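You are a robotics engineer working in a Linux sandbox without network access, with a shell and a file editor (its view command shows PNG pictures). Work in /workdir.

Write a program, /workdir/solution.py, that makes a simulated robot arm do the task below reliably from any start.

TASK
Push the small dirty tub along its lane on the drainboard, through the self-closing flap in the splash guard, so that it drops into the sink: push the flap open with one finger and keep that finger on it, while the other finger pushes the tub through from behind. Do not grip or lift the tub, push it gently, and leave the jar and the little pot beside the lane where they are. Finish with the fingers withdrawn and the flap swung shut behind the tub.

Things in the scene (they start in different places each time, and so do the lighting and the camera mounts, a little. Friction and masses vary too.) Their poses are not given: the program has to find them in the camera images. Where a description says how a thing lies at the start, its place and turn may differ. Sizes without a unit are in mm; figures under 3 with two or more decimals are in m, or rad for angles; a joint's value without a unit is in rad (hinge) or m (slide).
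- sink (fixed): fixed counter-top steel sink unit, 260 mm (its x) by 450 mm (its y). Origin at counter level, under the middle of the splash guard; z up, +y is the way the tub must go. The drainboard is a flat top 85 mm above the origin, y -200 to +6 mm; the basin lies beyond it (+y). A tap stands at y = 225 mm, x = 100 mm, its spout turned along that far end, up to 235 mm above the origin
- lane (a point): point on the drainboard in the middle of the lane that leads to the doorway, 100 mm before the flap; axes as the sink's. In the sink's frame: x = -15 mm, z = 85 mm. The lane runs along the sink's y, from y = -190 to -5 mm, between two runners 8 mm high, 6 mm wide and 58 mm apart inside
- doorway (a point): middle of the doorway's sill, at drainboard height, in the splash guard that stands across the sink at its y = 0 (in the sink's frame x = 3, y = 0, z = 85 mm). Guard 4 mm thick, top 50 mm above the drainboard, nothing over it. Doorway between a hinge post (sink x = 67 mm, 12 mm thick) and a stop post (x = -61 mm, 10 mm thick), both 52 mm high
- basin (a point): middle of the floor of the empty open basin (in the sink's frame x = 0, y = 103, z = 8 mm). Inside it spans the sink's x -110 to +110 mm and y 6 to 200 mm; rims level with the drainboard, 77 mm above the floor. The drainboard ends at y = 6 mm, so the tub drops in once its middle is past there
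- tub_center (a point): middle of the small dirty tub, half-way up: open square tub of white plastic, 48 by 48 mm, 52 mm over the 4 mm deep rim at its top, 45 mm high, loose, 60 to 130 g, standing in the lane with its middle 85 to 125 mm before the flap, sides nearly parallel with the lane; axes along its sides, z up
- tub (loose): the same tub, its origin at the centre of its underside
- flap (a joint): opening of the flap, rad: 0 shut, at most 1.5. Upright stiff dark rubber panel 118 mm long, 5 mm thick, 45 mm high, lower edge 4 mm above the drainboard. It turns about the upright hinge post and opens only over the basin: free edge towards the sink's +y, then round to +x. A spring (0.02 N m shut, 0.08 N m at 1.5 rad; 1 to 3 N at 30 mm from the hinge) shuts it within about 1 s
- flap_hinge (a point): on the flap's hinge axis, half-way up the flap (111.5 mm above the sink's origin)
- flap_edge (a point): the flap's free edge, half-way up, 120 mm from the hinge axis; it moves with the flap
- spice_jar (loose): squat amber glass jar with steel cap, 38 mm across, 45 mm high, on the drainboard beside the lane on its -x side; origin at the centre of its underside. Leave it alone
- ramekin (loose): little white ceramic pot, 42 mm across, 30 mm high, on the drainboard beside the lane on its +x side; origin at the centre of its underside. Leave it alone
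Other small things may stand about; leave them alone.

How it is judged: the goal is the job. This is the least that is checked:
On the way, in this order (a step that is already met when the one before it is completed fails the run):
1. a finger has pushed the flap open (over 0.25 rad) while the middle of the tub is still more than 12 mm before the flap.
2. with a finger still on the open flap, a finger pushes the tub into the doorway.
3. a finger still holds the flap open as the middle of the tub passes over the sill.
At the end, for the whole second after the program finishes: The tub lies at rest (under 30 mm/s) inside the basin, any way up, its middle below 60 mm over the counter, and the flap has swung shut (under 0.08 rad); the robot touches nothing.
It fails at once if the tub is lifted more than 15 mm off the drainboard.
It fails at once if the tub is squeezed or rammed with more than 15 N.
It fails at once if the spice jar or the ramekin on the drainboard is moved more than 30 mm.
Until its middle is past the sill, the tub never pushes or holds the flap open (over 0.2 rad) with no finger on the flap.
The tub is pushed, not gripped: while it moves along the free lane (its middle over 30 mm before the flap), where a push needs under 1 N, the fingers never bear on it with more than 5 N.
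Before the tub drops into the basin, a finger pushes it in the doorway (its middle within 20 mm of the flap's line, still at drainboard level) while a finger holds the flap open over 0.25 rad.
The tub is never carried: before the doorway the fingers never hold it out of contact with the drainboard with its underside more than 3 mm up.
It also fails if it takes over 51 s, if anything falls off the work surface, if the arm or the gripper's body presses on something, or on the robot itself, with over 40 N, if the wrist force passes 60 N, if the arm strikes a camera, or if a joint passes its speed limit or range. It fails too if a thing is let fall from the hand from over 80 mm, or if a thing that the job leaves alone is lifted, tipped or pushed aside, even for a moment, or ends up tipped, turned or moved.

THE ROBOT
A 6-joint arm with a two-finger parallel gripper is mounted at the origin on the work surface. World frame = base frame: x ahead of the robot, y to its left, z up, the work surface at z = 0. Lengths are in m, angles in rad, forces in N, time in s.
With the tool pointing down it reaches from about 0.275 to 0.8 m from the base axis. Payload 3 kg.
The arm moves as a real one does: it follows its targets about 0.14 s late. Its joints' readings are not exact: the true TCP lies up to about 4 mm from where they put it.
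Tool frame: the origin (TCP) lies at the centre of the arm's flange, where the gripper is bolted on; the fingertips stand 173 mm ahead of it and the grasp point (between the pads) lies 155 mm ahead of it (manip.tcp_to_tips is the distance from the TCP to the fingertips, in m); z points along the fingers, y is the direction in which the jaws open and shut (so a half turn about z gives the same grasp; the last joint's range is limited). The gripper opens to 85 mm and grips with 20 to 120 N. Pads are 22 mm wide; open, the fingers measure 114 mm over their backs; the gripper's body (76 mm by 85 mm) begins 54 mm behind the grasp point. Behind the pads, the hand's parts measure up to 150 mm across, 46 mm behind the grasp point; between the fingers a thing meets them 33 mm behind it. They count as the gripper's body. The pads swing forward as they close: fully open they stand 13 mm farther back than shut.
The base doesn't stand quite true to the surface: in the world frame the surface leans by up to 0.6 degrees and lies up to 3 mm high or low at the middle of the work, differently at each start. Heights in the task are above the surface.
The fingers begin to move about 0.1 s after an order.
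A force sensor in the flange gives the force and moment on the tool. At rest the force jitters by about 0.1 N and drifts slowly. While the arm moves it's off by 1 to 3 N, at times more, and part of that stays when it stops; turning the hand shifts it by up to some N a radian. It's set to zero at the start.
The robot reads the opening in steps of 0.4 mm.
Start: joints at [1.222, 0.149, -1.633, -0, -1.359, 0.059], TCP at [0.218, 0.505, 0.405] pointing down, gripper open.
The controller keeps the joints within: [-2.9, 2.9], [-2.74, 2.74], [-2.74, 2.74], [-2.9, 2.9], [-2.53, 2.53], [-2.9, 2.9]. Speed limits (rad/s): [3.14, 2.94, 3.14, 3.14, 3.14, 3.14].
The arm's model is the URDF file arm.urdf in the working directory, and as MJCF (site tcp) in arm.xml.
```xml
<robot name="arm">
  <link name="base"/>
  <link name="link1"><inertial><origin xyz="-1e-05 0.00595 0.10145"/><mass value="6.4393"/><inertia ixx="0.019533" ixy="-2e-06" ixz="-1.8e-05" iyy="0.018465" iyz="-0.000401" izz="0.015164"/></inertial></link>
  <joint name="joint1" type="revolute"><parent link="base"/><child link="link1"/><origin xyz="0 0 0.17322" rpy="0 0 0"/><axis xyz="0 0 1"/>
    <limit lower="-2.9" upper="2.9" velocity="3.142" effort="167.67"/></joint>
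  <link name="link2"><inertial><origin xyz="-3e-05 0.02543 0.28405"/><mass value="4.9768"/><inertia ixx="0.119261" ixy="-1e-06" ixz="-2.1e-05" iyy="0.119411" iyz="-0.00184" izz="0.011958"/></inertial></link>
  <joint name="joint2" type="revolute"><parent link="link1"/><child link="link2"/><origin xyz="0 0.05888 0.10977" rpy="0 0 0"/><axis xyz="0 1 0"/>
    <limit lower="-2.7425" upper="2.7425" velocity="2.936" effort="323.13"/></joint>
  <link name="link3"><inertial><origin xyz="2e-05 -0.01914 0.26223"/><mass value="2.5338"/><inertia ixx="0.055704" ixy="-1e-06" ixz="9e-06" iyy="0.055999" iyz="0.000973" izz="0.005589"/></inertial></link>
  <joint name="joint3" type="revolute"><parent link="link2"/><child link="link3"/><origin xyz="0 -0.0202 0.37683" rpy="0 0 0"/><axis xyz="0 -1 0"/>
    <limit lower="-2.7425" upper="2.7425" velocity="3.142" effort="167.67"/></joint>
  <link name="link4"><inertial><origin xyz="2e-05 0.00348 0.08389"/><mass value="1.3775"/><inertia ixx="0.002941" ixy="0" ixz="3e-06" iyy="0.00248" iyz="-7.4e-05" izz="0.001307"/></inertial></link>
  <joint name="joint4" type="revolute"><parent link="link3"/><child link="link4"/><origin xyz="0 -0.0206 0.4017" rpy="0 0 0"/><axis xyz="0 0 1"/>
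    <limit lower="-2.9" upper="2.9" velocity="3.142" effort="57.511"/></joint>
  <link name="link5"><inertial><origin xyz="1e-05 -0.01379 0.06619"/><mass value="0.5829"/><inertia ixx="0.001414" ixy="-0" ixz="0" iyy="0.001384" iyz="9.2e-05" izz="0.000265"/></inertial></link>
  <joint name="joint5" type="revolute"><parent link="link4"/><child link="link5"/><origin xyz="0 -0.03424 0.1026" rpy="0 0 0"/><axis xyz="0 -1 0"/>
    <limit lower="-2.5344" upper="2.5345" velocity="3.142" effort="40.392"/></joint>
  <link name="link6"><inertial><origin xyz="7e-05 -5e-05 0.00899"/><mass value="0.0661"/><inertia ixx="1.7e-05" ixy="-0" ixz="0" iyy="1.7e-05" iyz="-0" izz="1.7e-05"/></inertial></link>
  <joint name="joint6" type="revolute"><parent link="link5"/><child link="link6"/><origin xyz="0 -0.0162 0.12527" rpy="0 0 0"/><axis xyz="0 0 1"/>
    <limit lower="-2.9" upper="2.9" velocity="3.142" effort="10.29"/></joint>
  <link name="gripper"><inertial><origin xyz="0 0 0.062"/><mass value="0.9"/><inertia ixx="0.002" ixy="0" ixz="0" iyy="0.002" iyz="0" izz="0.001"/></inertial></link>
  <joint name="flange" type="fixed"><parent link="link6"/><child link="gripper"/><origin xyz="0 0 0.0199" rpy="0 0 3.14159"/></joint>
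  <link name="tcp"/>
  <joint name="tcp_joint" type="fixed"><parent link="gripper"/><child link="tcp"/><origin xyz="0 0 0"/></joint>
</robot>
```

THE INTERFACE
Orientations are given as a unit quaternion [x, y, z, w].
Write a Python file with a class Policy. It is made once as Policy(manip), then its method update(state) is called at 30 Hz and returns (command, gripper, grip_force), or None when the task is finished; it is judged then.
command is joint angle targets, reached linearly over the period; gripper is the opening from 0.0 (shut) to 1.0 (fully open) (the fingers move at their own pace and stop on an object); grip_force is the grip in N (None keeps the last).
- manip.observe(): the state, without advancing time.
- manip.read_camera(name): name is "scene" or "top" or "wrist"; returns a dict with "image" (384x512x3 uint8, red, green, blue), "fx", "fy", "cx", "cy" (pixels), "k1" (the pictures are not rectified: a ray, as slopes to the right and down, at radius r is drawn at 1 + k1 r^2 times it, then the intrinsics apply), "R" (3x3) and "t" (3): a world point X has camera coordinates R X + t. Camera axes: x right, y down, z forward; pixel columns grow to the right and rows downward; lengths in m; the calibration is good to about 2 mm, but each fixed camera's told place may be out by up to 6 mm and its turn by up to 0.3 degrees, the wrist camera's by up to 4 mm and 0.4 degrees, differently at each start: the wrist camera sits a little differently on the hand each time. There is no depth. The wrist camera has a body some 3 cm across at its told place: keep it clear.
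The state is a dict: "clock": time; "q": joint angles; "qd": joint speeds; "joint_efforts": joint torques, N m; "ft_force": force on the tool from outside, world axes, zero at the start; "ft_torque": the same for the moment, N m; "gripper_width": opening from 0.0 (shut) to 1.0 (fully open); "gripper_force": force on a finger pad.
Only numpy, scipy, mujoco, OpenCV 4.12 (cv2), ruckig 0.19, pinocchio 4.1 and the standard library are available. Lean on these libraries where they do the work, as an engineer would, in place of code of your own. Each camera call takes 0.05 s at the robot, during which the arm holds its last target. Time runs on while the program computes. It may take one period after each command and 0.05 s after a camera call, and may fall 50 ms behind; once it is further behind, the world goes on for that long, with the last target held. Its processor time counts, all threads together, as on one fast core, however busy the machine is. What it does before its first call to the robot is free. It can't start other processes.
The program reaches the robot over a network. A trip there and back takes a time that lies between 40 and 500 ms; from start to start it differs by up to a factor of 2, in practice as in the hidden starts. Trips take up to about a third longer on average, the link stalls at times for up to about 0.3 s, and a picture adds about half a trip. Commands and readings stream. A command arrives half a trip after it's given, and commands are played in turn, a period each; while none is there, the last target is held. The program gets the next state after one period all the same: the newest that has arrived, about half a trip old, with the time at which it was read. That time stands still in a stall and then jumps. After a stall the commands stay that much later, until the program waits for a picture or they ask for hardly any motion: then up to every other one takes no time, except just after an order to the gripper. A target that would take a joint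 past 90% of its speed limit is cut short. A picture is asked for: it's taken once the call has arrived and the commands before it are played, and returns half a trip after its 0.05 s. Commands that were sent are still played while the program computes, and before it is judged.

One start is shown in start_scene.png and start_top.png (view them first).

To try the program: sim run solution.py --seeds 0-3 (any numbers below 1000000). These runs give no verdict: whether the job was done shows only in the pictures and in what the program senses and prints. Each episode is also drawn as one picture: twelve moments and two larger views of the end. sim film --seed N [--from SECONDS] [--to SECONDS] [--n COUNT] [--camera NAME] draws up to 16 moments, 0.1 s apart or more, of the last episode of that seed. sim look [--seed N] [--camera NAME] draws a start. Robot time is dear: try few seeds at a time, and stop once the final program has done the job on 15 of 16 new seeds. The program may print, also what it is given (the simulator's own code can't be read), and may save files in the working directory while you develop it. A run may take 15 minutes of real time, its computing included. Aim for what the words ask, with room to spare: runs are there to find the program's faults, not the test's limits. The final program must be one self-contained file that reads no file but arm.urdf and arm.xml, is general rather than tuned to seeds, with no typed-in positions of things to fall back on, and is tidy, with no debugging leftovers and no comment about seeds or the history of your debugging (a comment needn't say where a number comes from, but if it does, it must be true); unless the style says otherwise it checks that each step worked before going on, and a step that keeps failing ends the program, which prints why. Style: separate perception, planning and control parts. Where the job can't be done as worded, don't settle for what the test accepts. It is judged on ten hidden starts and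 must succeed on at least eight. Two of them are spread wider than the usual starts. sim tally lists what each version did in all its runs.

View /workdir/start_scene.png

View /workdir/start_top.png

```bash
cd /workdir; ls -la; cat arm.xml; sim --help; sim run --help; sim look --help; sim film --help; nproc
```

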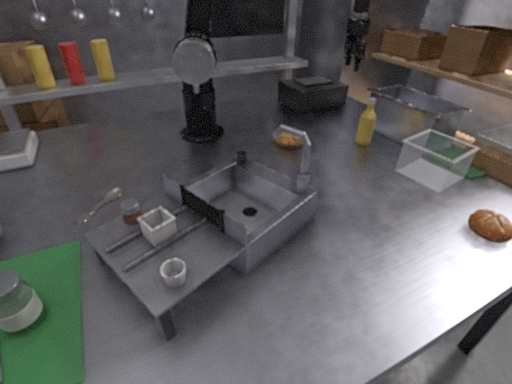

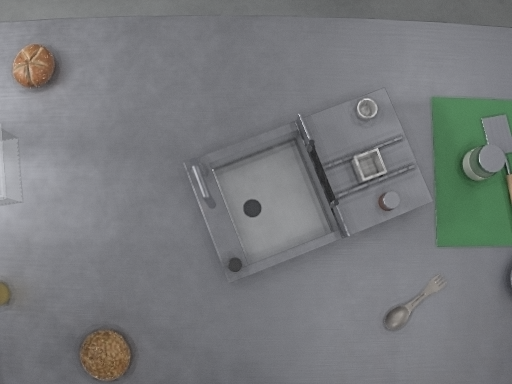

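```text
total 520
drwxr-xr-x  3 agent agent   4096 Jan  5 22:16 .
drwxr-xr-x 23 root  root    4096 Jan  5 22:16 ..
-rw-r--r--  1 agent agent   3051 Jan  1  1970 arm.urdf
-rw-r--r--  1 agent agent   2083 Jan  1  1970 arm.xml
drwxr-xr-x  2 agent agent   4096 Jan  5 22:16 pics
-rw-r--r--  1 agent agent 286176 Jan  1  1970 start_scene.png
-rw-r--r--  1 agent agent 224717 Jan  1  1970 start_top.png
<mujoco model="arm">
  <compiler angle="radian" eulerseq="XYZ"/>
  <worldbody>
    <body name="link1" pos="0 0 0.17322" euler="0 0 0">
      <joint name="joint1" axis="0 0 1" range="-2.9 2.9" armature="4.55"/>
      <inertial pos="-1e-05 0.00595 0.10145" mass="6.4393" fullinertia="0.019533 0.018465 0.015164 -2e-06 -1.8e-05 -0.000401"/>
      <body name="link2" pos="0 0.05888 0.10977" euler="0 0 0">
        <joint name="joint2" axis="0 1 0" range="-2.7425 2.7425" armature="12"/>
        <inertial pos="-3e-05 0.02543 0.28405" mass="4.9768" fullinertia="0.119261 0.119411 0.011958 -1e-06 -2.1e-05 -0.00184"/>
        <body name="link3" pos="0 -0.0202 0.37683" euler="0 0 0">
          <joint name="joint3" axis="0 -1 0" range="-2.7425 2.7425" armature="4.21"/>
          <inertial pos="2e-05 -0.01914 0.26223" mass="2.5338" fullinertia="0.055704 0.055999 0.005589 -1e-06 9e-06 0.000973"/>
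          <body name="link4" pos="0 -0.0206 0.4017" euler="0 0 0">
            <joint name="joint4" axis="0 0 1" range="-2.9 2.9" armature="0.82"/>
            <inertial pos="2e-05 0.00348 0.08389" mass="1.3775" fullinertia="0.002941 0.00248 0.001307 0 3e-06 -7.4e-05"/>
            <body name="link5" pos="0 -0.03424 0.1026" euler="0 0 0">
              <joint name="joint5" axis="0 -1 0" range="-2.5344 2.5345" armature="0.581"/>
              <inertial pos="1e-05 -0.01379 0.06619" mass="0.5829" fullinertia="0.001414 0.001384 0.000265 -0 0 9.2e-05"/>
              <body name="link6" pos="0 -0.0162 0.12527" euler="0 0 0">
                <joint name="joint6" axis="0 0 1" range="-2.9 2.9" armature="0.038"/>
                <inertial pos="7e-05 -5e-05 0.00899" mass="0.0661" fullinertia="1.7e-05 1.7e-05 1.7e-05 -0 0 -0"/>
                <body name="gripper" pos="0 0 0.0199" euler="0 0 3.14159">
                  <inertial pos="0 0 0.062" mass="0.9" diaginertia="0.002 0.002 0.001"/>
                  <site name="tcp" pos="0 0 0"/>
                </body>
              </body>
            </body>
          </body>
        </body>
      </body>
    </body>
  </worldbody>
</mujoco>usage: sim [-h] {run,look,film,tally} ...

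positional arguments:
  {run,look,film,tally}

options:
  -h, --help            show this help message and exit
usage: sim run [-h] [--seeds SEEDS] [--film] program

positional arguments:
  program

options:
  -h, --help     show this help message and exit
  --seeds SEEDS
  --film
usage: sim look [-h] [--seed SEED] [--camera CAMERA]

options:
  -h, --help       show this help message and exit
  --seed SEED
  --camera CAMERA
usage: sim film [-h] [--seed SEED] [--from START] [--to STOP] [--n N]
                [--camera CAMERA]

options:
  -h, --help       show this help message and exit
  --seed SEED
  --from START
  --to STOP
  --n N
  --camera CAMERA
4
```

```bash
cd /workdir; for s in 0 1 2 3 4 5 6 7 8 9 10 11; do sim look --seed $s --camera top; done; sim look --seed 0 --camera wrist; ls pics; sim tally
```

```text
picture: /workdir/pics/look_1.png
picture: /workdir/pics/look_2.png
picture: /workdir/pics/look_3.png
picture: /workdir/pics/look_4.png
picture: /workdir/pics/look_5.png
picture: /workdir/pics/look_6.png
picture: /workdir/pics/look_7.png
picture: /workdir/pics/look_8.png
picture: /workdir/pics/look_9.png
picture: /workdir/pics/look_10.png
picture: /workdir/pics/look_11.png
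picture: /workdir/pics/look_12.png
picture: /workdir/pics/look_13.png
look_1.png
look_10.png
look_11.png
look_12.png
look_13.png
look_2.png
look_3.png
look_4.png
look_5.png
look_6.png
look_7.png
look_8.png
look_9.png
no runs yet
```

```bash
cd /workdir; mkdir -p dev; python3 -c "
import cv2,numpy as np
im=[cv2.imread(f'pics/look_{i}.png') for i in range(1,13)]
print(im[0].shape)
im=[cv2.resize(i,(512,384)) for i in im]
cv2.imwrite('dev/m.png',np.vstack([np.hstack(im[i:i+3]) for i in range(0,12,3)]))"
```

View /workdir/dev/m.png

View /workdir/pics/look_13.png

```text
(384, 512, 3)
```

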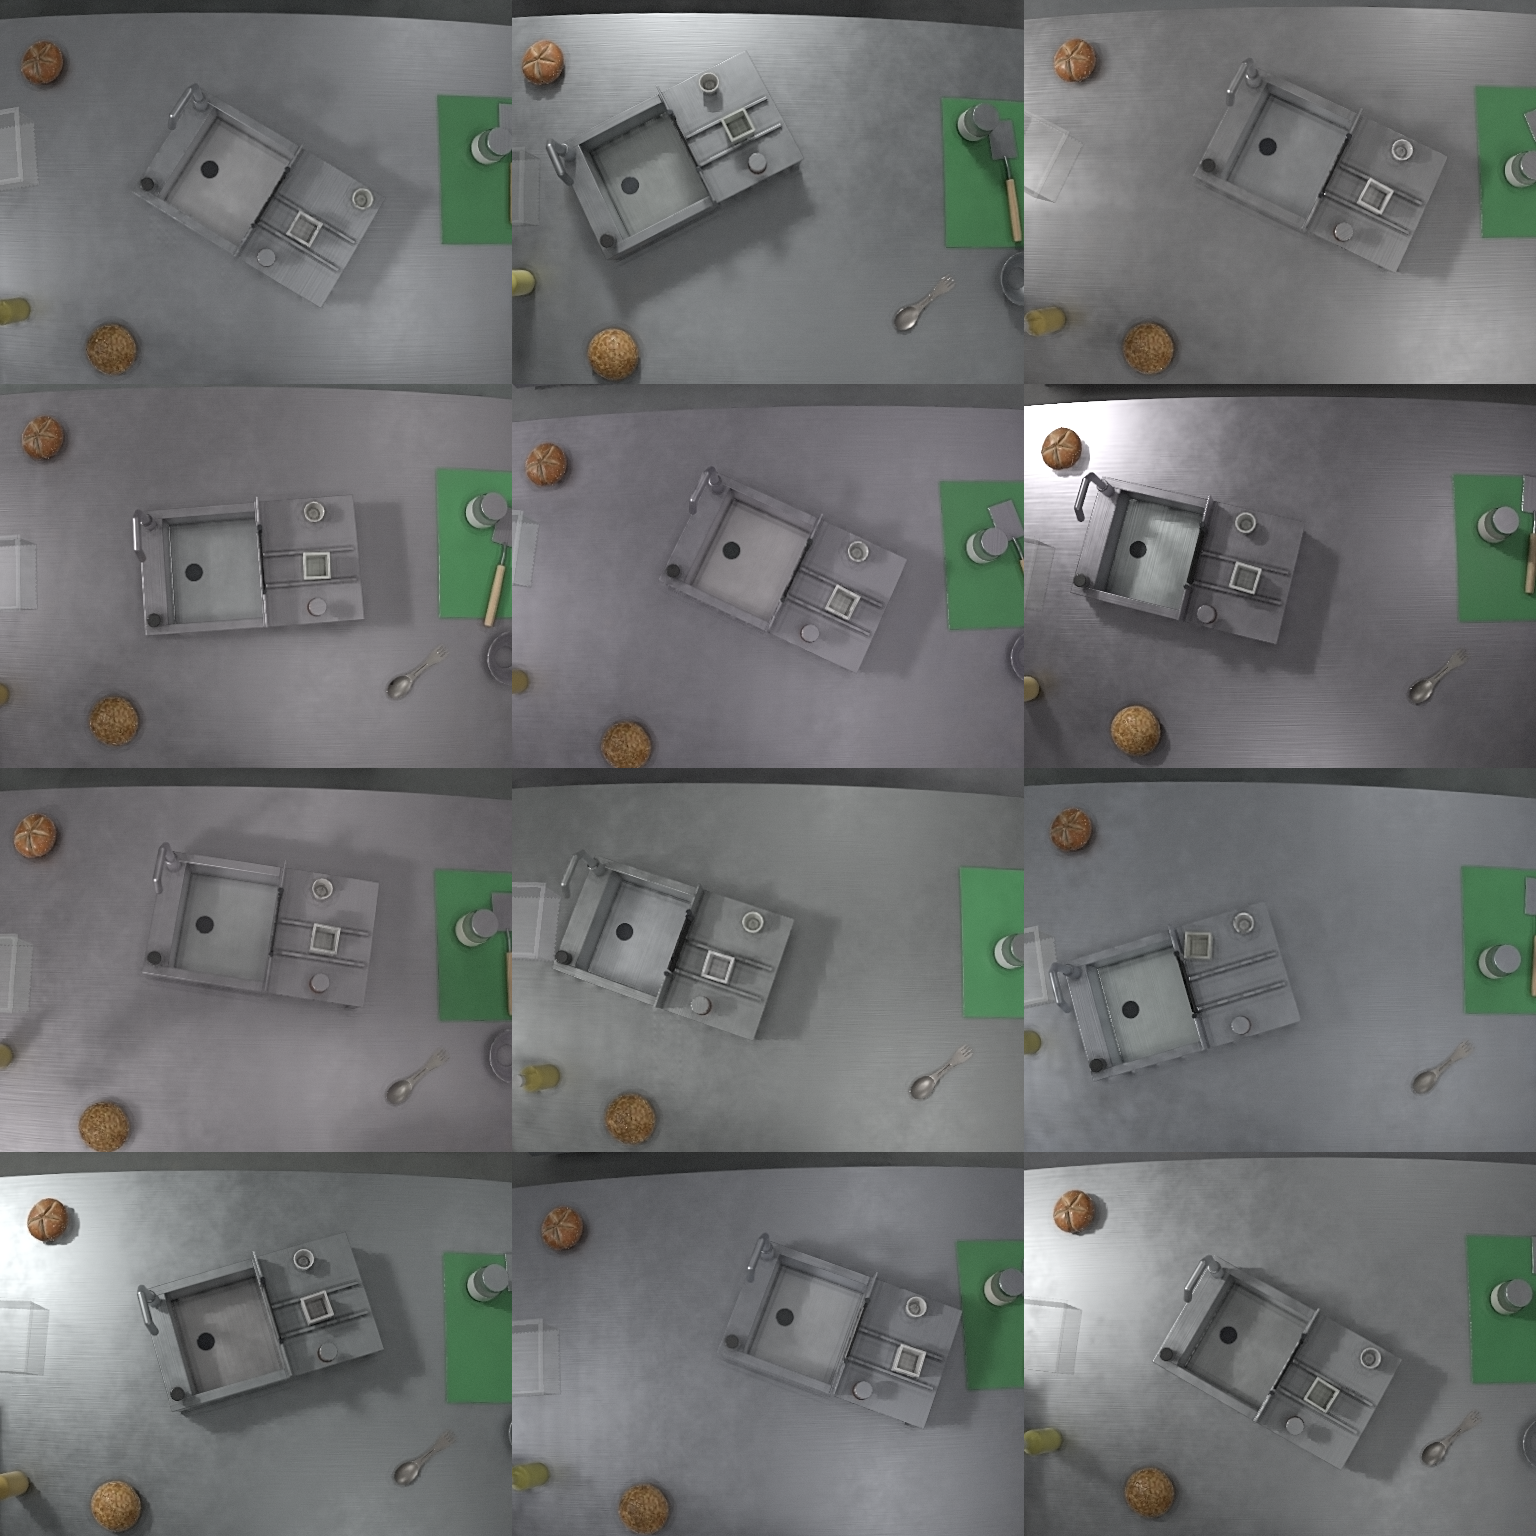

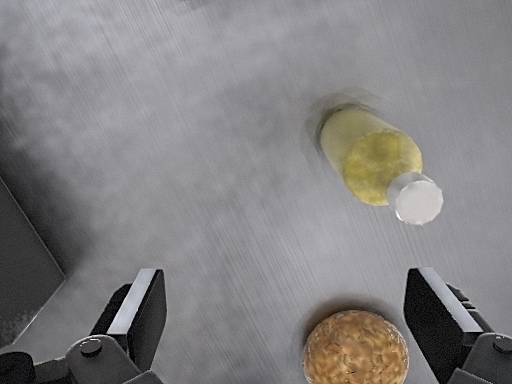

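```bash
cd /workdir; sim look --seed 8 --camera scene; sim look --seed 8 --camera top; python3 -c "
import cv2,numpy as np
a=cv2.imread('pics/look_15.png')[100:340,0:320];b=cv2.imread('pics/look_14.png')
cv2.imwrite('dev/m.png',np.hstack([cv2.resize(a,(1024,768),interpolation=cv2.INTER_CUBIC),cv2.resize(b,(1024,768),interpolation=cv2.INTER_CUBIC)]))"
cat > dev/cap0.py <<'E'
import pickle,time,numpy as np
class Policy:
    def __init__(s,m): s.m=m
    def update(s,st):
        d={n:s.m.read_camera(n) for n in('top','scene','wrist')}
        d['st']=st
        for n in('top','scene','wrist'):
            c=d[n];print(n,{k:c[k] for k in('fx','fy','cx','cy','k1')},-np.array(c['R']).T@c['t'],np.round(c['R'],3))
        print(st, s.m.observe()['clock'])
        pickle.dump(d,open('/workdir/dev/c0_%d.pkl'%(int(d['top']['image'].sum())%100000),'wb'))
E
sim run dev/cap0.py --seeds 8; ls dev
```

View /workdir/dev/m.png

```text
picture: /workdir/pics/look_14.png
picture: /workdir/pics/look_15.png
seed 8: ran (1.92 s)
  peaks (forces smoothed over 0.04 s; joint_speed as a share of its limit): {'wrist_N': 0.02, 'joint_speed': 0.0}
  printed:
    top {'fx': 572.0999199217711, 'fy': 572.0999199217711, 'cx': 259.7964832840912, 'cy': 188.97402681456535, 'k1': -0.22577846386314945} [ 0.41804869 -0.03554545  1.25403004] [[ 0.02  -1.     0.011]
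     [-0.993 -0.022 -0.118]
     [ 0.118 -0.008 -0.993]]
    scene {'fx': 301.8262645151377, 'fy': 301.8262645151377, 'cx': 253.4297419177407, 'cy': 191.19017370752815, 'k1': -0.05157911054227298} [ 1.0868676 -0.2691492  0.485803 ] [[ 0.363  0.932  0.001]
     [ 0.529 -0.205 -0.823]
     [-0.767  0.299 -0.568]]
    wrist {'fx': 413.42724020702, 'fy': 413.42724020702, 'cx': 259.19854978015434, 'cy': 184.1644502594662, 'k1': -0.013211395137329196} [0.24313507 0.5804451  0.37306588] [[ 0.918 -0.397  0.   ]
     [-0.378 -0.873  0.31 ]
     [-0.123 -0.285 -0.951]]
    {'clock': 0.0, 'q': array([ 1.22190977e+00,  1.49602453e-01, -1.63358665e+00,  1.01457746e-04,
           -1.35946998e+00,  5.89387648e-02]), 'qd': array([-2.47831816e-05,  3.78161424e-05,  7.96757281e-04,  3.50418118e-04,
           -1.47291567e-03,  7.36994147e-04]), 'joint_efforts': array([-7.27754660e-02, -2.53821457e+01,  2.01161727e+01, -6.38123460e-01,
           -4.29963655e-02, -1.69172246e-02]), 'ft_force': array([0., 0., 0.]), 'ft_torque': array([-0.0080337 ,  0.00281358,  0.00170601]), 'gripper_force': 0.0, 'gripper_width': 0.999718969555035} 0.5667
1 run
c0_58590.pkl
cap0.py
m.png
```

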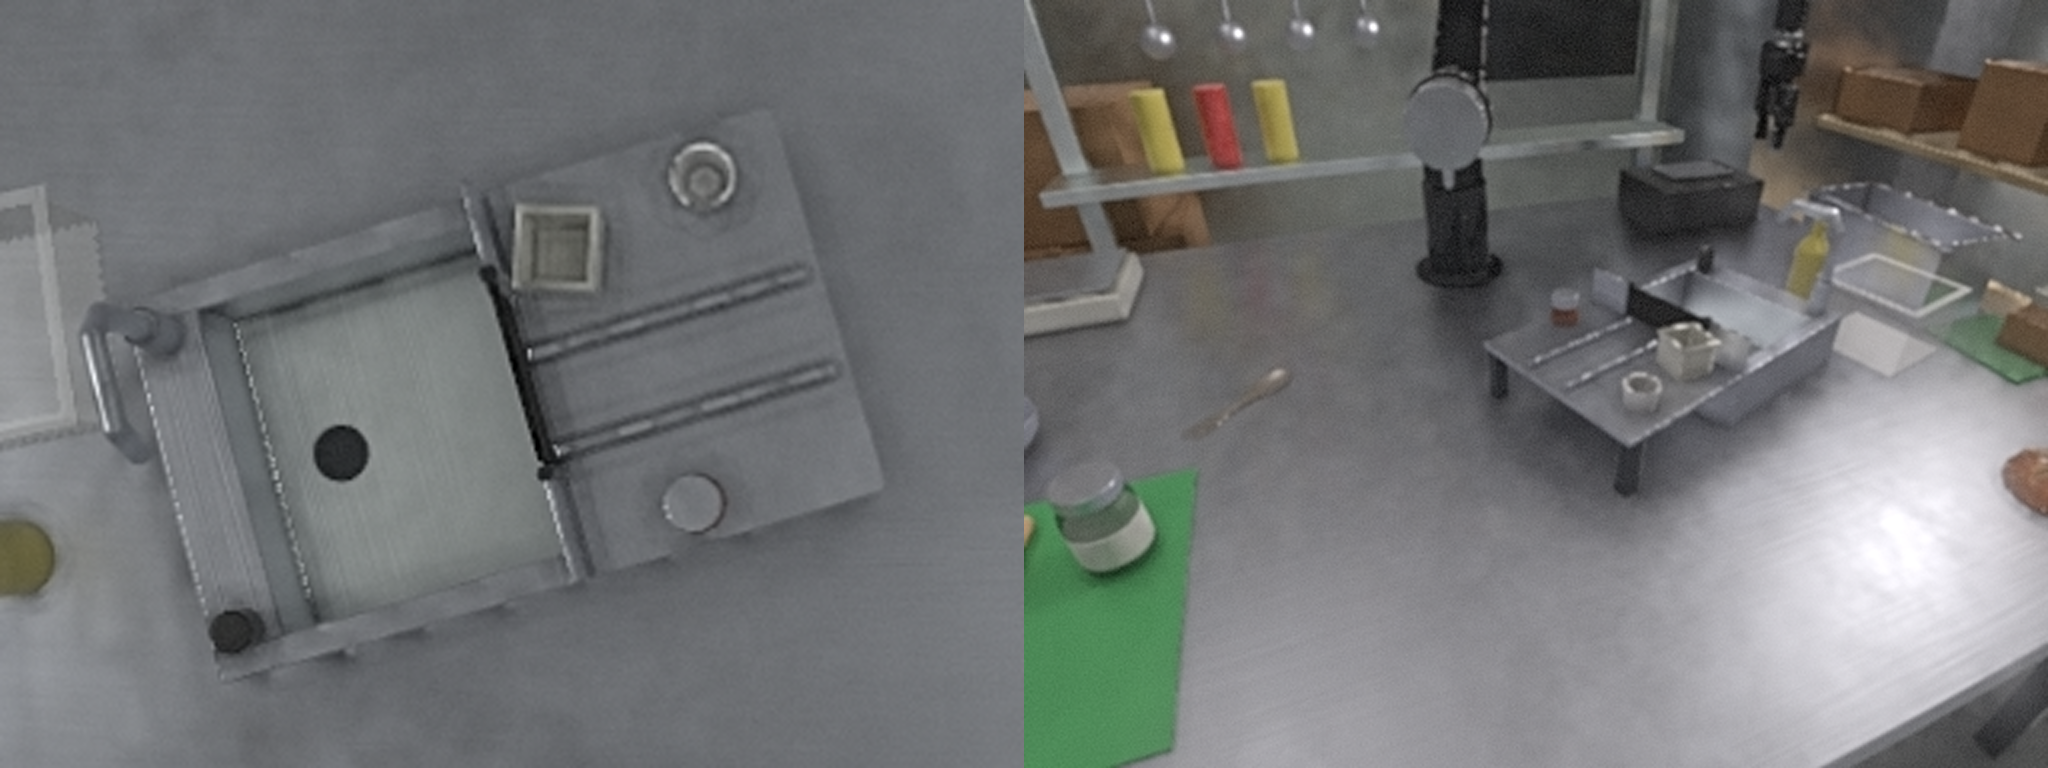

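```bash
cd /workdir; mkdir -p dev/top; for i in $(seq 0 11); do cp pics/look_$((i+1)).png dev/top/$i.png; done; time (for s in $(seq 12 59); do p=$(sim look --seed $s --camera top | awk '{print $2}'); cp $p dev/top/$s.png; done); python3 -c "
import cv2,numpy as np
im=[cv2.putText(cv2.imread(f'dev/top/{i}.png')[20:350,0:490].copy(),str(i),(5,320),0,1,(0,255,255),2) for i in range(12,60)]
for k in (0,1): cv2.imwrite(f'dev/m{k}.png',np.vstack([np.hstack(im[i:i+4]) for i in range(k*24,k*24+24,4)]))"
```

View /workdir/dev/m0.png

View /workdir/dev/m1.png

```text

real	1m12.543s
user	0m1.209s
sys	0m0.361s
```

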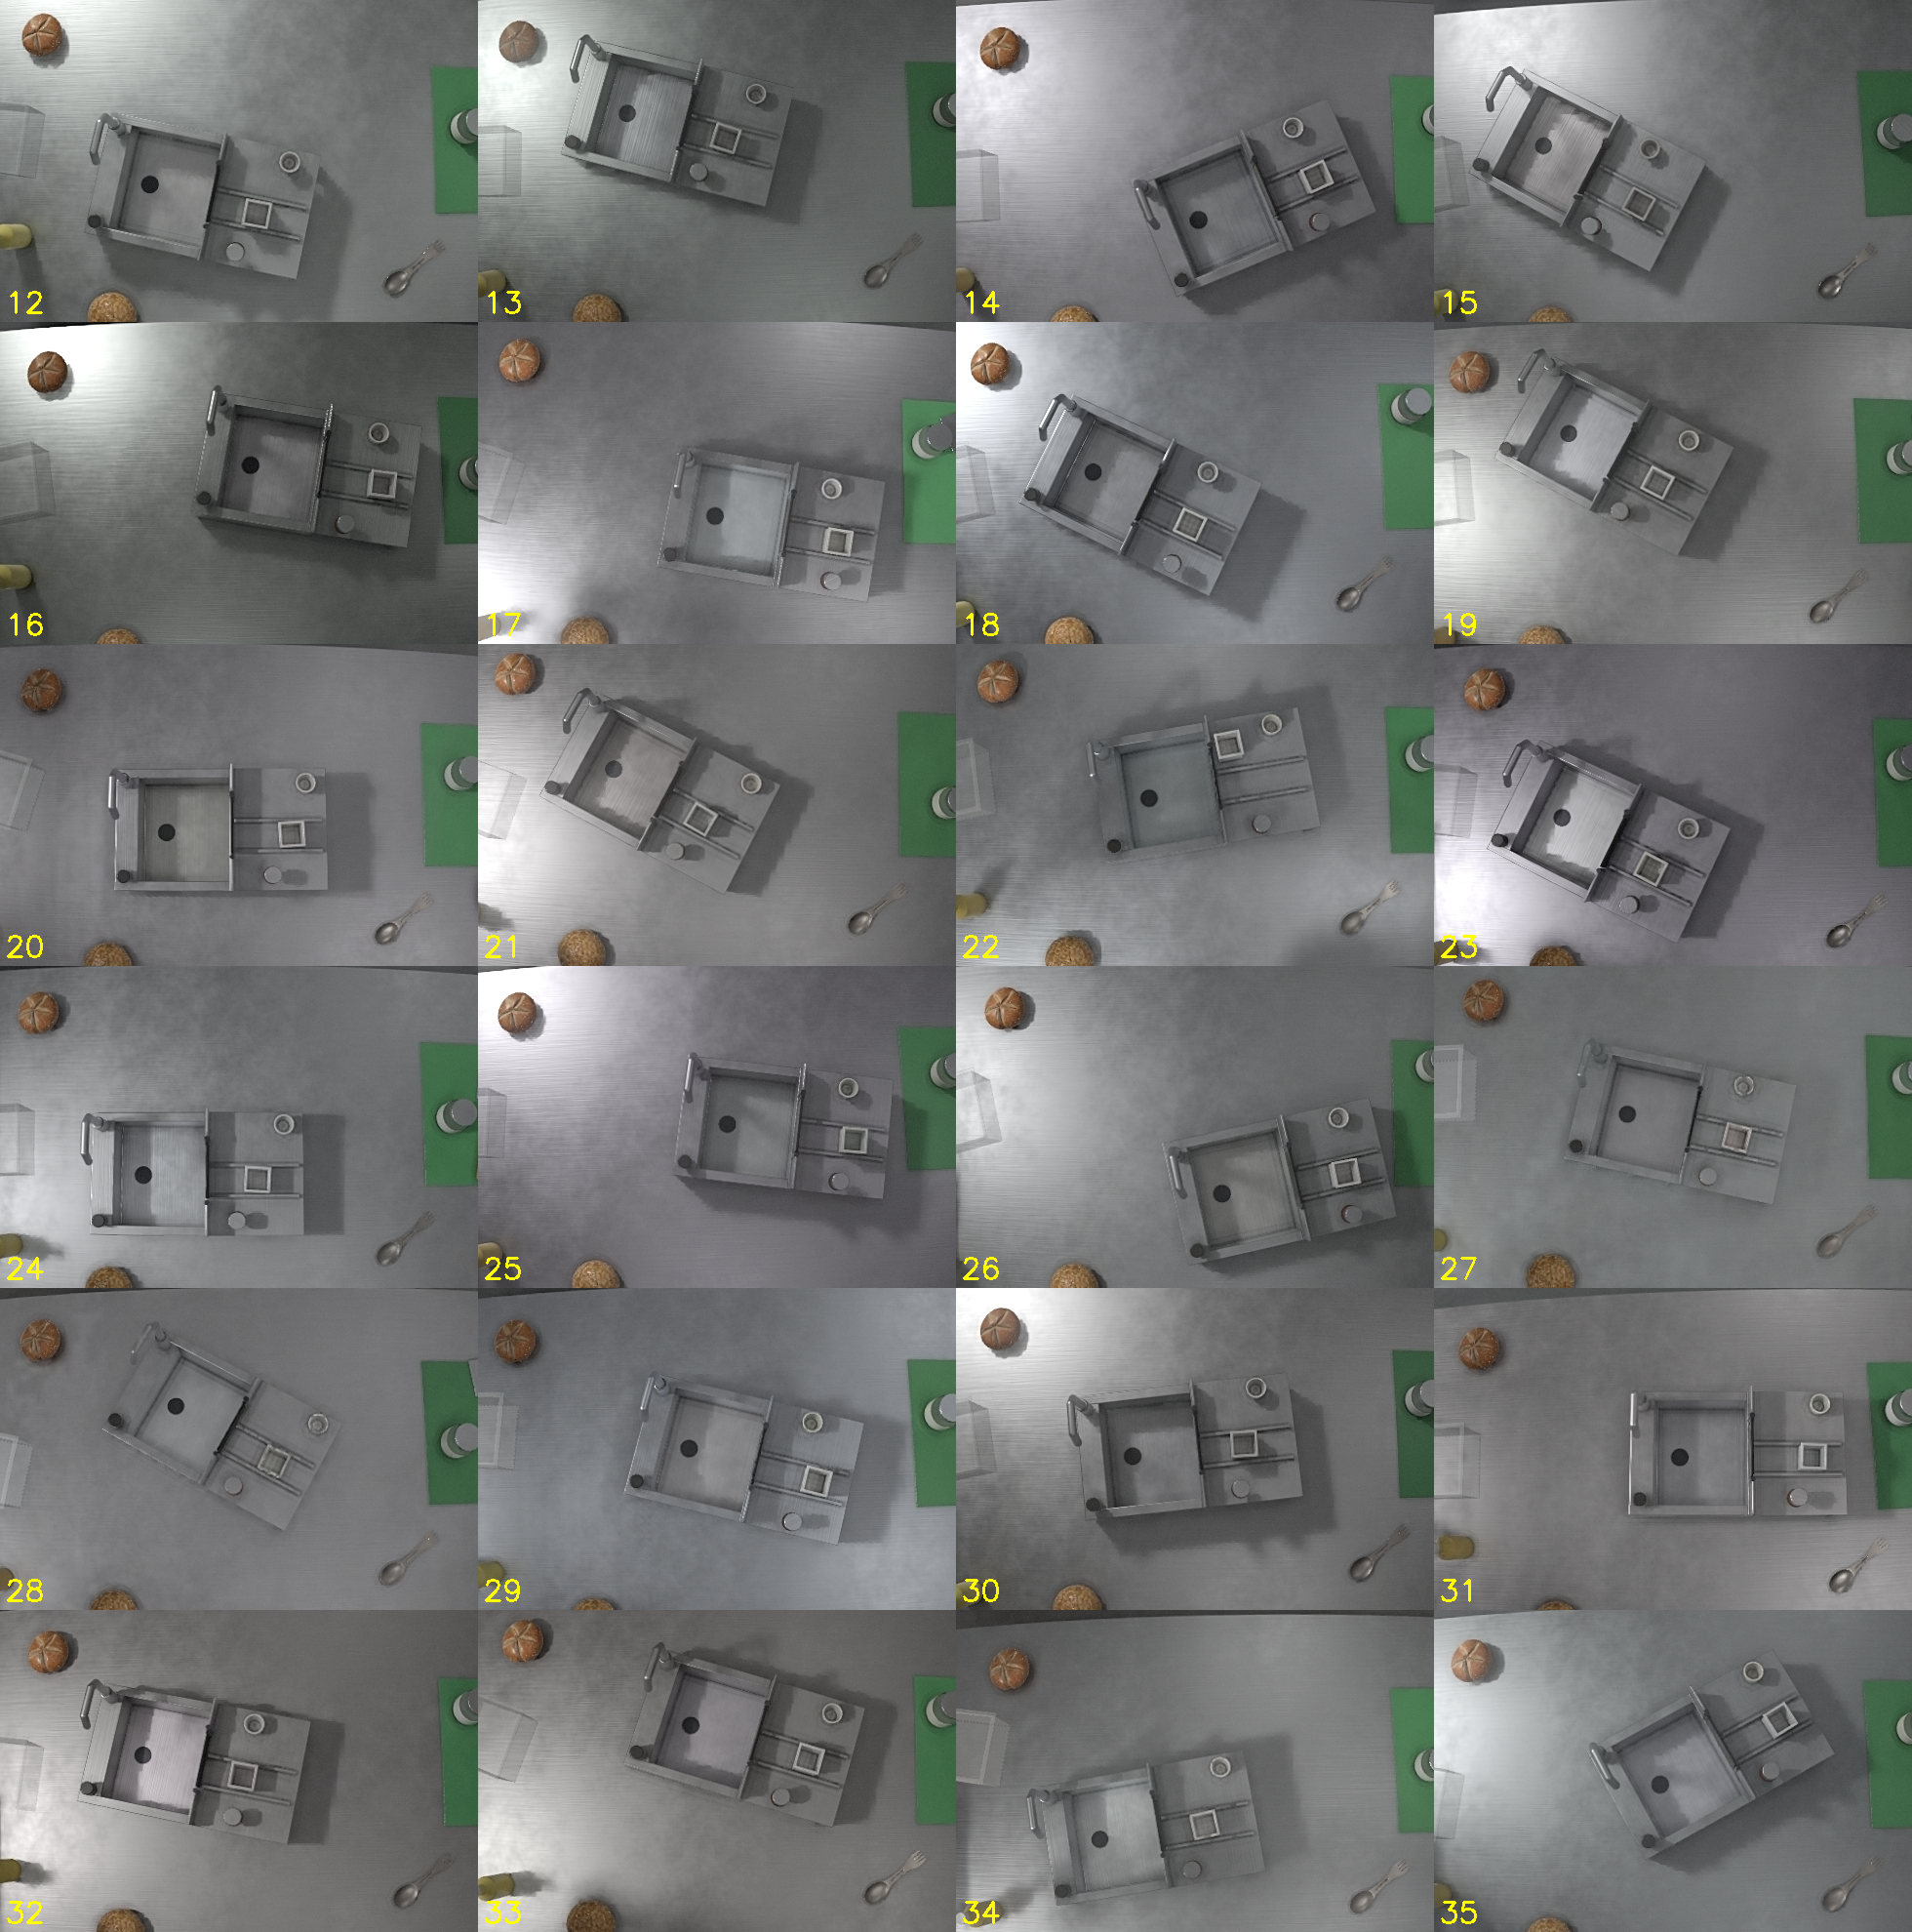

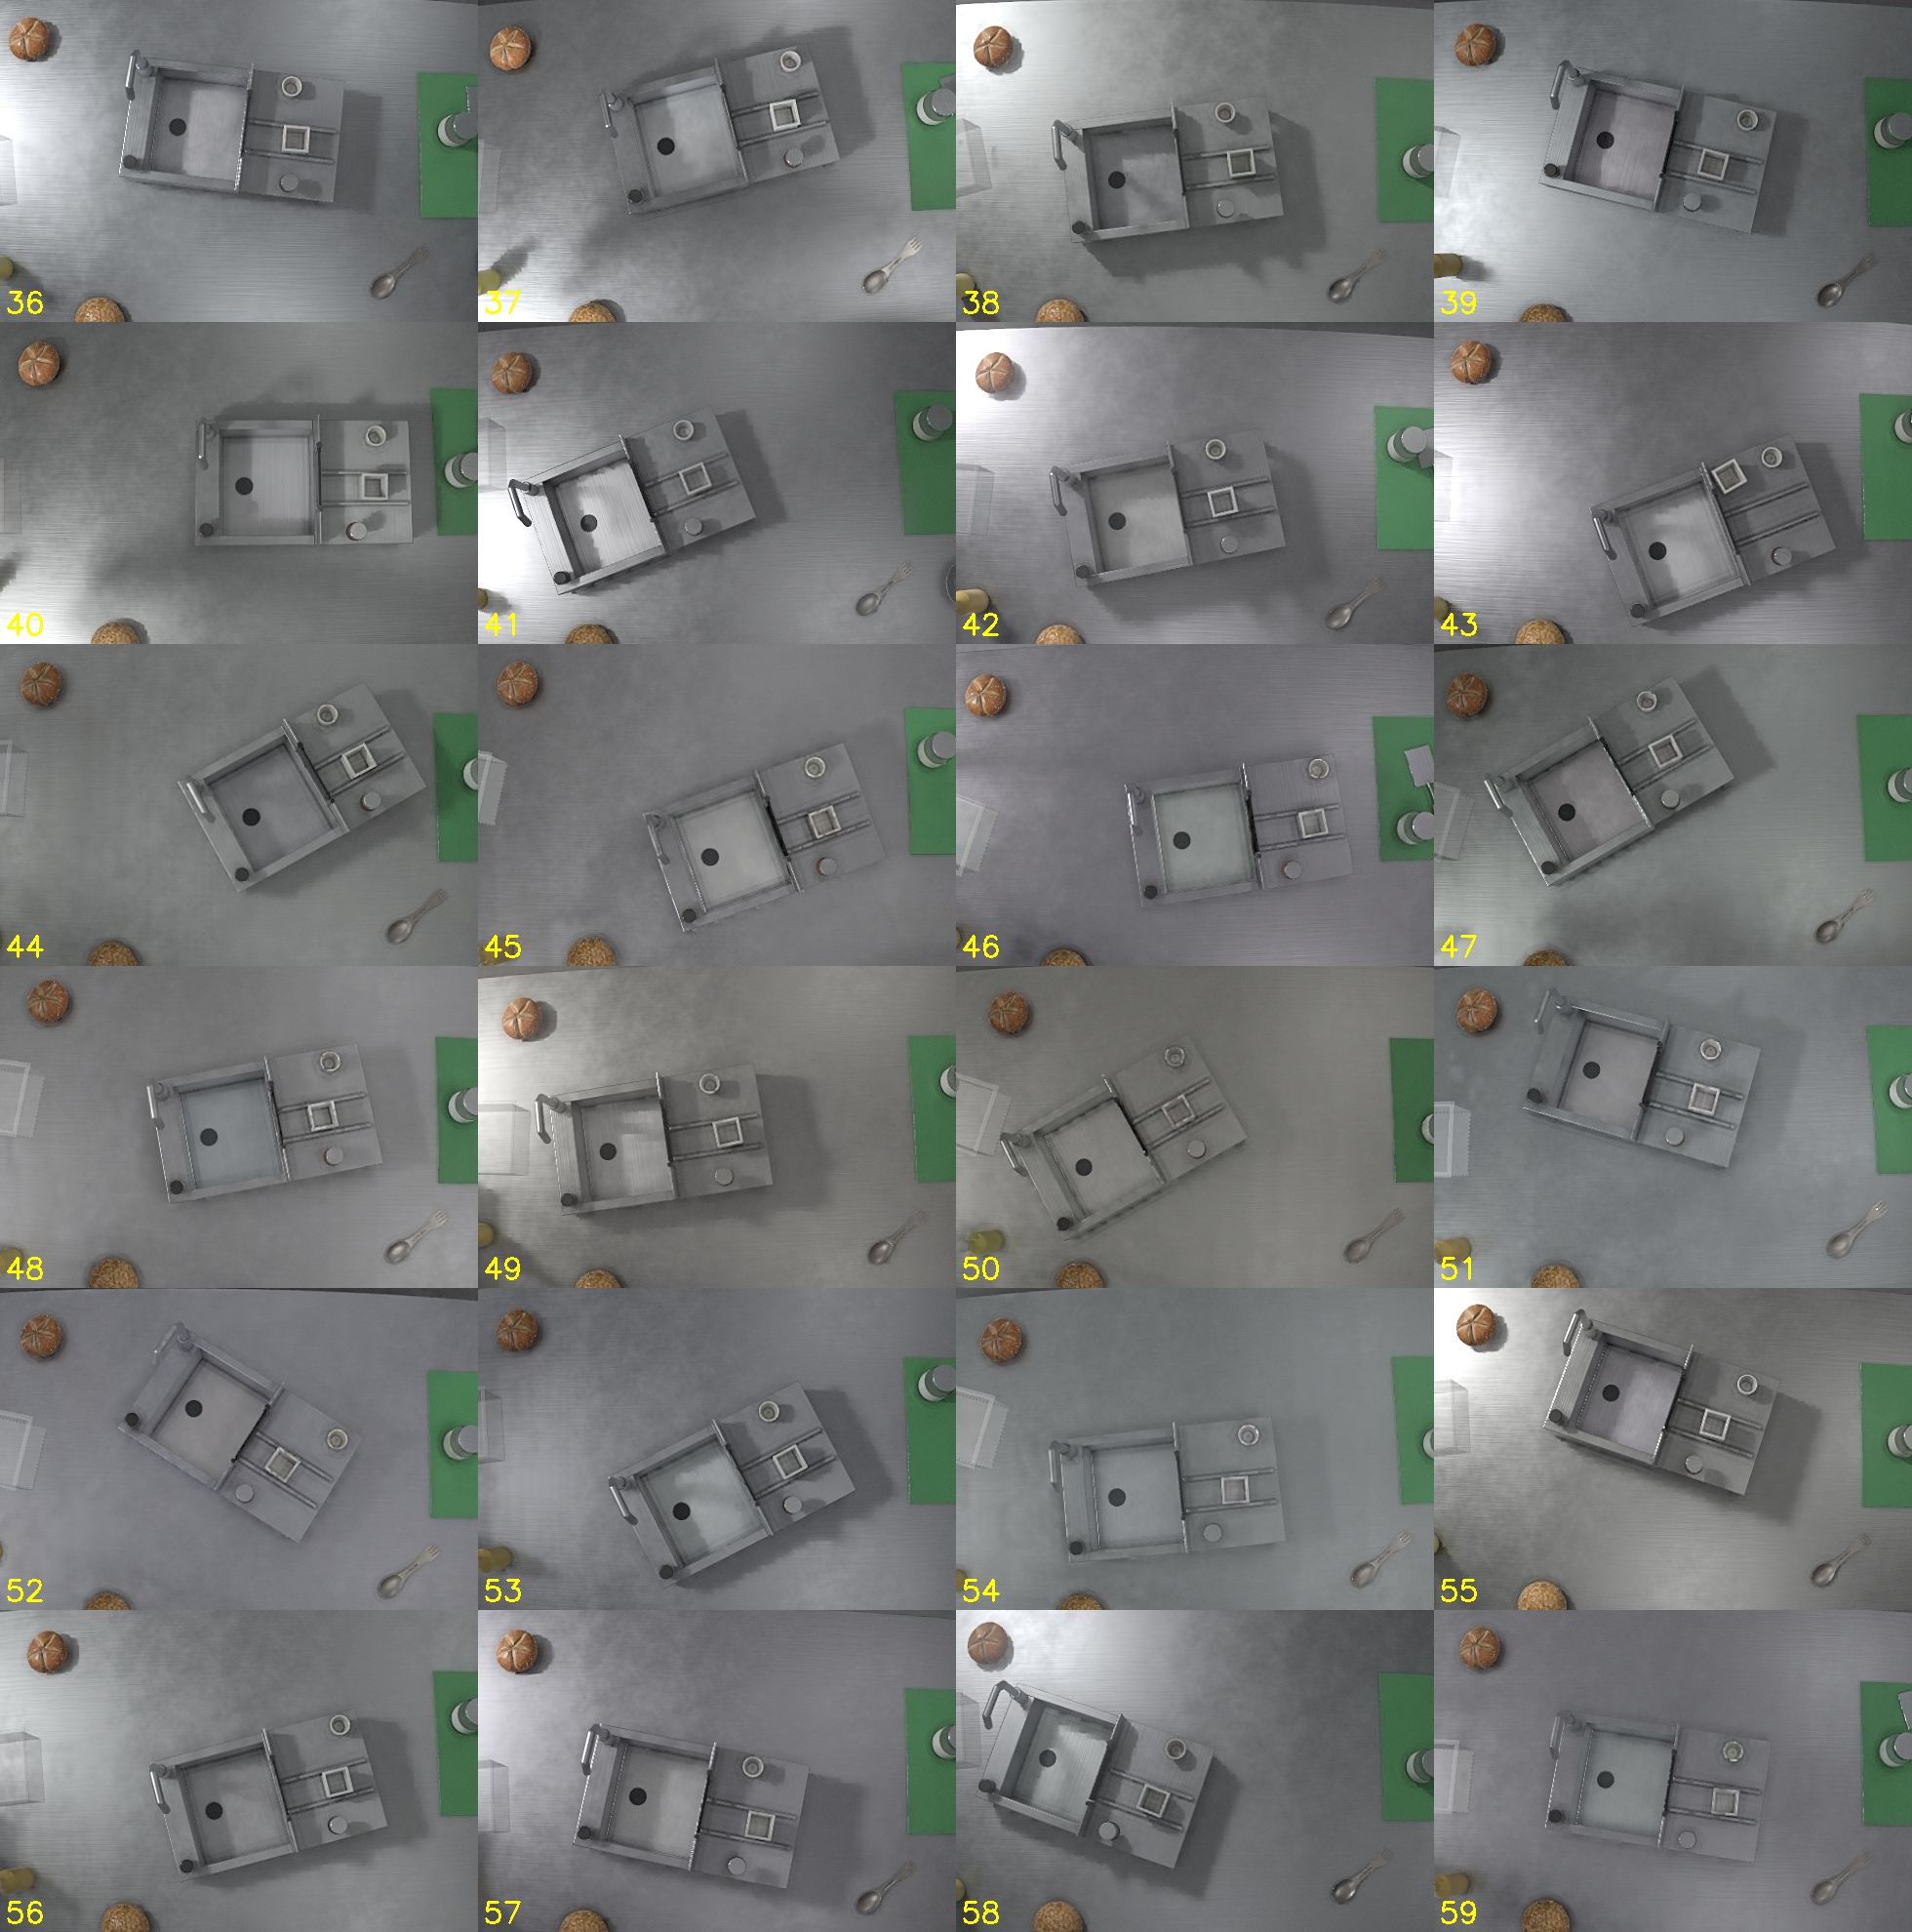

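```bash
cd /workdir; cat > dev/base.py <<'E'
import cv2, mujoco, numpy as np, os
from scipy.spatial.transform import Rotation
MM=1e-3
class View:
    def __init__(s,shot):
        s.shot=shot; s.R=np.asarray(shot['R'],float); s.t=np.asarray(shot['t'],float)
        s.f=np.array([shot['fx'],shot['fy']]); s.c=np.array([shot['cx'],shot['cy']]); s.k1=shot['k1']
        s.gray=cv2.cvtColor(np.asarray(shot['image']),cv2.COLOR_RGB2GRAY).astype(np.float32)
        s.log=np.log(s.gray+20)
    def project(s,P):
        c=P@s.R.T+s.t; r=c[...,:2]/c[...,2:]
        return r*(1+s.k1*(r**2).sum(-1,keepdims=True))*s.f+s.c
def rect(x0,x1,y0,y1): return [((x0,y0),(x1,y0)),((x1,y0),(x1,y1)),((x1,y1),(x0,y1)),((x0,y1),(x0,y0))]
LINES=rect(-130,130,-200,250)+rect(-110,110,3,200)+[((x,-190),(x,-5)) for x in(-51,-43,13,21)]
def coarse(v,cell=.004):
    xs=np.arange(0.0,1.05,cell); ys=np.arange(-.7,.7,cell)
    X,Y=np.meshgrid(xs,ys); uv=v.project(np.dstack([X,Y,np.full_like(X,.085)])).astype(np.float32)
    im=cv2.remap(cv2.GaussianBlur(v.log,(0,0),.7),uv,None,cv2.INTER_LINEAR,borderValue=np.nan)
    g=np.nan_to_num(cv2.Sobel(im,-1,1,0)+1j*cv2.Sobel(im,-1,0,1))/8
    e=g**2/(abs(g)**2+.025**2); E=np.dstack([e.real,e.imag]).astype(np.float32)
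    h=int(.29/cell); out=[]
    for yaw in np.radians(np.arange(-180,180,2.)):
        T=np.zeros((2*h+1,2*h+1,2),np.float32)
        for a,b in LINES:
            a,b=[complex(*p)*np.exp(1j*yaw)*MM/cell+h*(1+1j) for p in(a,b)]
            n=-((b-a)/abs(b-a))**2
            cv2.line(T,(round(a.real*16),round(a.imag*16)),(round(b.real*16),round(b.imag*16)),(n.real,n.imag),1,8,4)
        _,m,_,l=cv2.minMaxLoc(cv2.matchTemplate(E,T,cv2.TM_CCORR))
        out.append((m/(T**2).sum(),xs[l[0]+h],ys[l[1]+h],yaw))
    return np.array(out)
class Arm:
    def __init__(s):
        s.m=mujoco.MjModel.from_xml_path('/workdir/arm.xml'); s.d=mujoco.MjData(s.m)
    def fk(s,q):
        s.d.qpos[:]=q; mujoco.mj_kinematics(s.m,s.d); return s.d.site_xpos[0].copy(),s.d.site_xmat[0].reshape(3,3).copy()
    def ik(s,p,R,q):
        from scipy.optimize import least_squares
        def f(q):
            a,b=s.fk(q); return np.r_[a-p,.3*Rotation.from_matrix(b@R.T).as_rotvec()]
        return least_squares(f,q).x
E
cat > dev/t1.py <<'E'
from base import *
import pickle,time
d=pickle.load(open('c0_58590.pkl','rb'))
A=Arm();p,R=A.fk(d['st']['q']);w=d['wrist'];print(R,R.T@(-w['R'].T@w['t']-p),w['R']@R)
ims=[]
for i in range(60):
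    s=dict(d['top']);im=cv2.imread(f'top/{i}.png');s['image']=im[...,::-1].copy();v=View(s)
    t=time.process_time();o=coarse(v);b=o[o[:,0].argmax()]
    sec=o[abs(np.angle(np.exp(1j*(o[:,3]-b[3]))))>.3,0].max()
    print(i,b.round(3),round(sec,3),round(time.process_time()-t,2))
E
cd dev; python3 t1.py
```

```text
[[ 3.96630846e-01  9.17978084e-01 -4.57786313e-04]
 [ 9.17977574e-01 -3.96631108e-01 -9.68273250e-04]
 [-1.07042592e-03 -3.61905311e-05 -9.99999426e-01]] [ 0.07937517 -0.00697066  0.03097928] [[-5.85002231e-04  9.99999824e-01 -1.02513693e-04]
 [-9.51046414e-01 -5.88045981e-04 -3.09047524e-01]
 [-3.09047529e-01 -8.32982111e-05  9.51046591e-01]]
0 [ 0.503  0.528 -0.068 -0.524] 0.265 0.74
1 [0.526 0.636 0.136 0.489] 0.291 0.74
2 [ 0.476  0.588 -0.148 -0.419] 0.284 0.74
3 [ 0.621  0.576 -0.048  0.105] 0.32 0.77
4 [ 0.523  0.556 -0.092 -0.419] 0.277 0.8
5 [ 0.591  0.584  0.136 -0.209] 0.376 0.78
6 [ 0.512  0.616 -0.08  -0.14 ] 0.288 0.78
7 [ 0.594  0.572  0.144 -0.314] 0.322 0.79
8 [0.538 0.488 0.148 0.314] 0.279 0.8
9 [ 0.61   0.608 -0.072  0.314] 0.331 0.77
10 [ 0.578  0.572 -0.216 -0.314] 0.29 0.75
11 [ 0.595  0.504 -0.052 -0.489] 0.301 0.76
12 [ 0.494  0.488  0.04  -0.175] 0.31 0.76
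13 [ 0.572  0.644  0.052 -0.244] 0.328 0.74
14 [ 0.591  0.508 -0.168  0.419] 0.335 0.74
15 [ 0.588  0.536  0.156 -0.454] 0.34 0.75
16 [ 0.523  0.592 -0.196 -0.14 ] 0.306 0.74
17 [ 0.584  0.48  -0.16  -0.14 ] 0.309 0.74
18 [ 0.625  0.532  0.084 -0.419] 0.31 0.75
19 [ 0.545  0.62   0.096 -0.454] 0.322 0.76
20 [0.627 0.512 0.    0.035] 0.317 0.76
21 [ 0.562  0.58   0.092 -0.454] 0.354 0.79
22 [ 0.494  0.62  -0.06   0.209] 0.293 0.79
23 [ 0.545  0.48   0.104 -0.419] 0.338 0.82
24 [0.532 0.464 0.052 0.035] 0.303 0.81
25 [ 0.595  0.564 -0.184 -0.105] 0.306 0.77
26 [ 0.556  0.46  -0.224  0.244] 0.299 0.78
27 [ 0.546  0.572 -0.056 -0.209] 0.289 0.77
28 [ 0.445  0.6    0.004 -0.489] 0.249 0.75
29 [ 0.503  0.54  -0.1   -0.209] 0.302 0.75
30 [ 0.531  0.576 -0.028  0.14 ] 0.32 0.77
31 [ 0.521  0.564 -0.18   0.035] 0.337 0.76
32 [ 0.535  0.58   0.06  -0.175] 0.356 0.76
33 [ 0.478  0.636 -0.104 -0.244] 0.307 0.76
34 [0.523 0.444 0.052 0.175] 0.269 0.75
35 [ 0.521  0.624 -0.12   0.524] 0.282 0.74
36 [ 0.557  0.632 -0.028 -0.105] 0.332 0.74
37 [ 0.528  0.648 -0.048  0.279] 0.282 0.73
38 [0.578 0.552 0.016 0.14 ] 0.329 0.73
39 [ 0.55   0.588 -0.012 -0.209] 0.333 0.73
40 [ 0.51   0.572 -0.18   0.035] 0.348 0.74
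41 [0.621 0.536 0.14  0.384] 0.384 0.73
42 [0.555 0.516 0.016 0.209] 0.299 0.73
43 [ 0.562  0.48  -0.128  0.384] 0.31 0.73
44 [ 0.538  0.624 -0.18   0.524] 0.294 0.73
45 [ 0.508  0.508 -0.144  0.349] 0.279 0.73
46 [ 0.46   0.52  -0.132  0.175] 0.262 0.73
47 [0.545 0.632 0.096 0.559] 0.331 0.74
48 [ 0.521  0.584 -0.096  0.209] 0.271 0.74
49 [0.567 0.54  0.088 0.175] 0.272 0.73
50 [0.475 0.54  0.104 0.559] 0.284 0.74
51 [ 0.438  0.656  0.036 -0.209] 0.282 0.73
52 [ 0.471  0.584 -0.036 -0.559] 0.289 0.74
53 [ 0.599  0.504 -0.072  0.489] 0.322 0.74
54 [0.486 0.48  0.016 0.14 ] 0.272 0.75
55 [ 0.625  0.656 -0.012 -0.314] 0.369 0.76
56 [ 0.601  0.524 -0.104  0.279] 0.314 0.77
57 [ 0.573  0.488  0.012 -0.175] 0.31 0.75
58 [ 0.454  0.548  0.188 -0.314] 0.33 0.75
59 [ 0.435  0.532 -0.008 -0.14 ] 0.257 0.75
```

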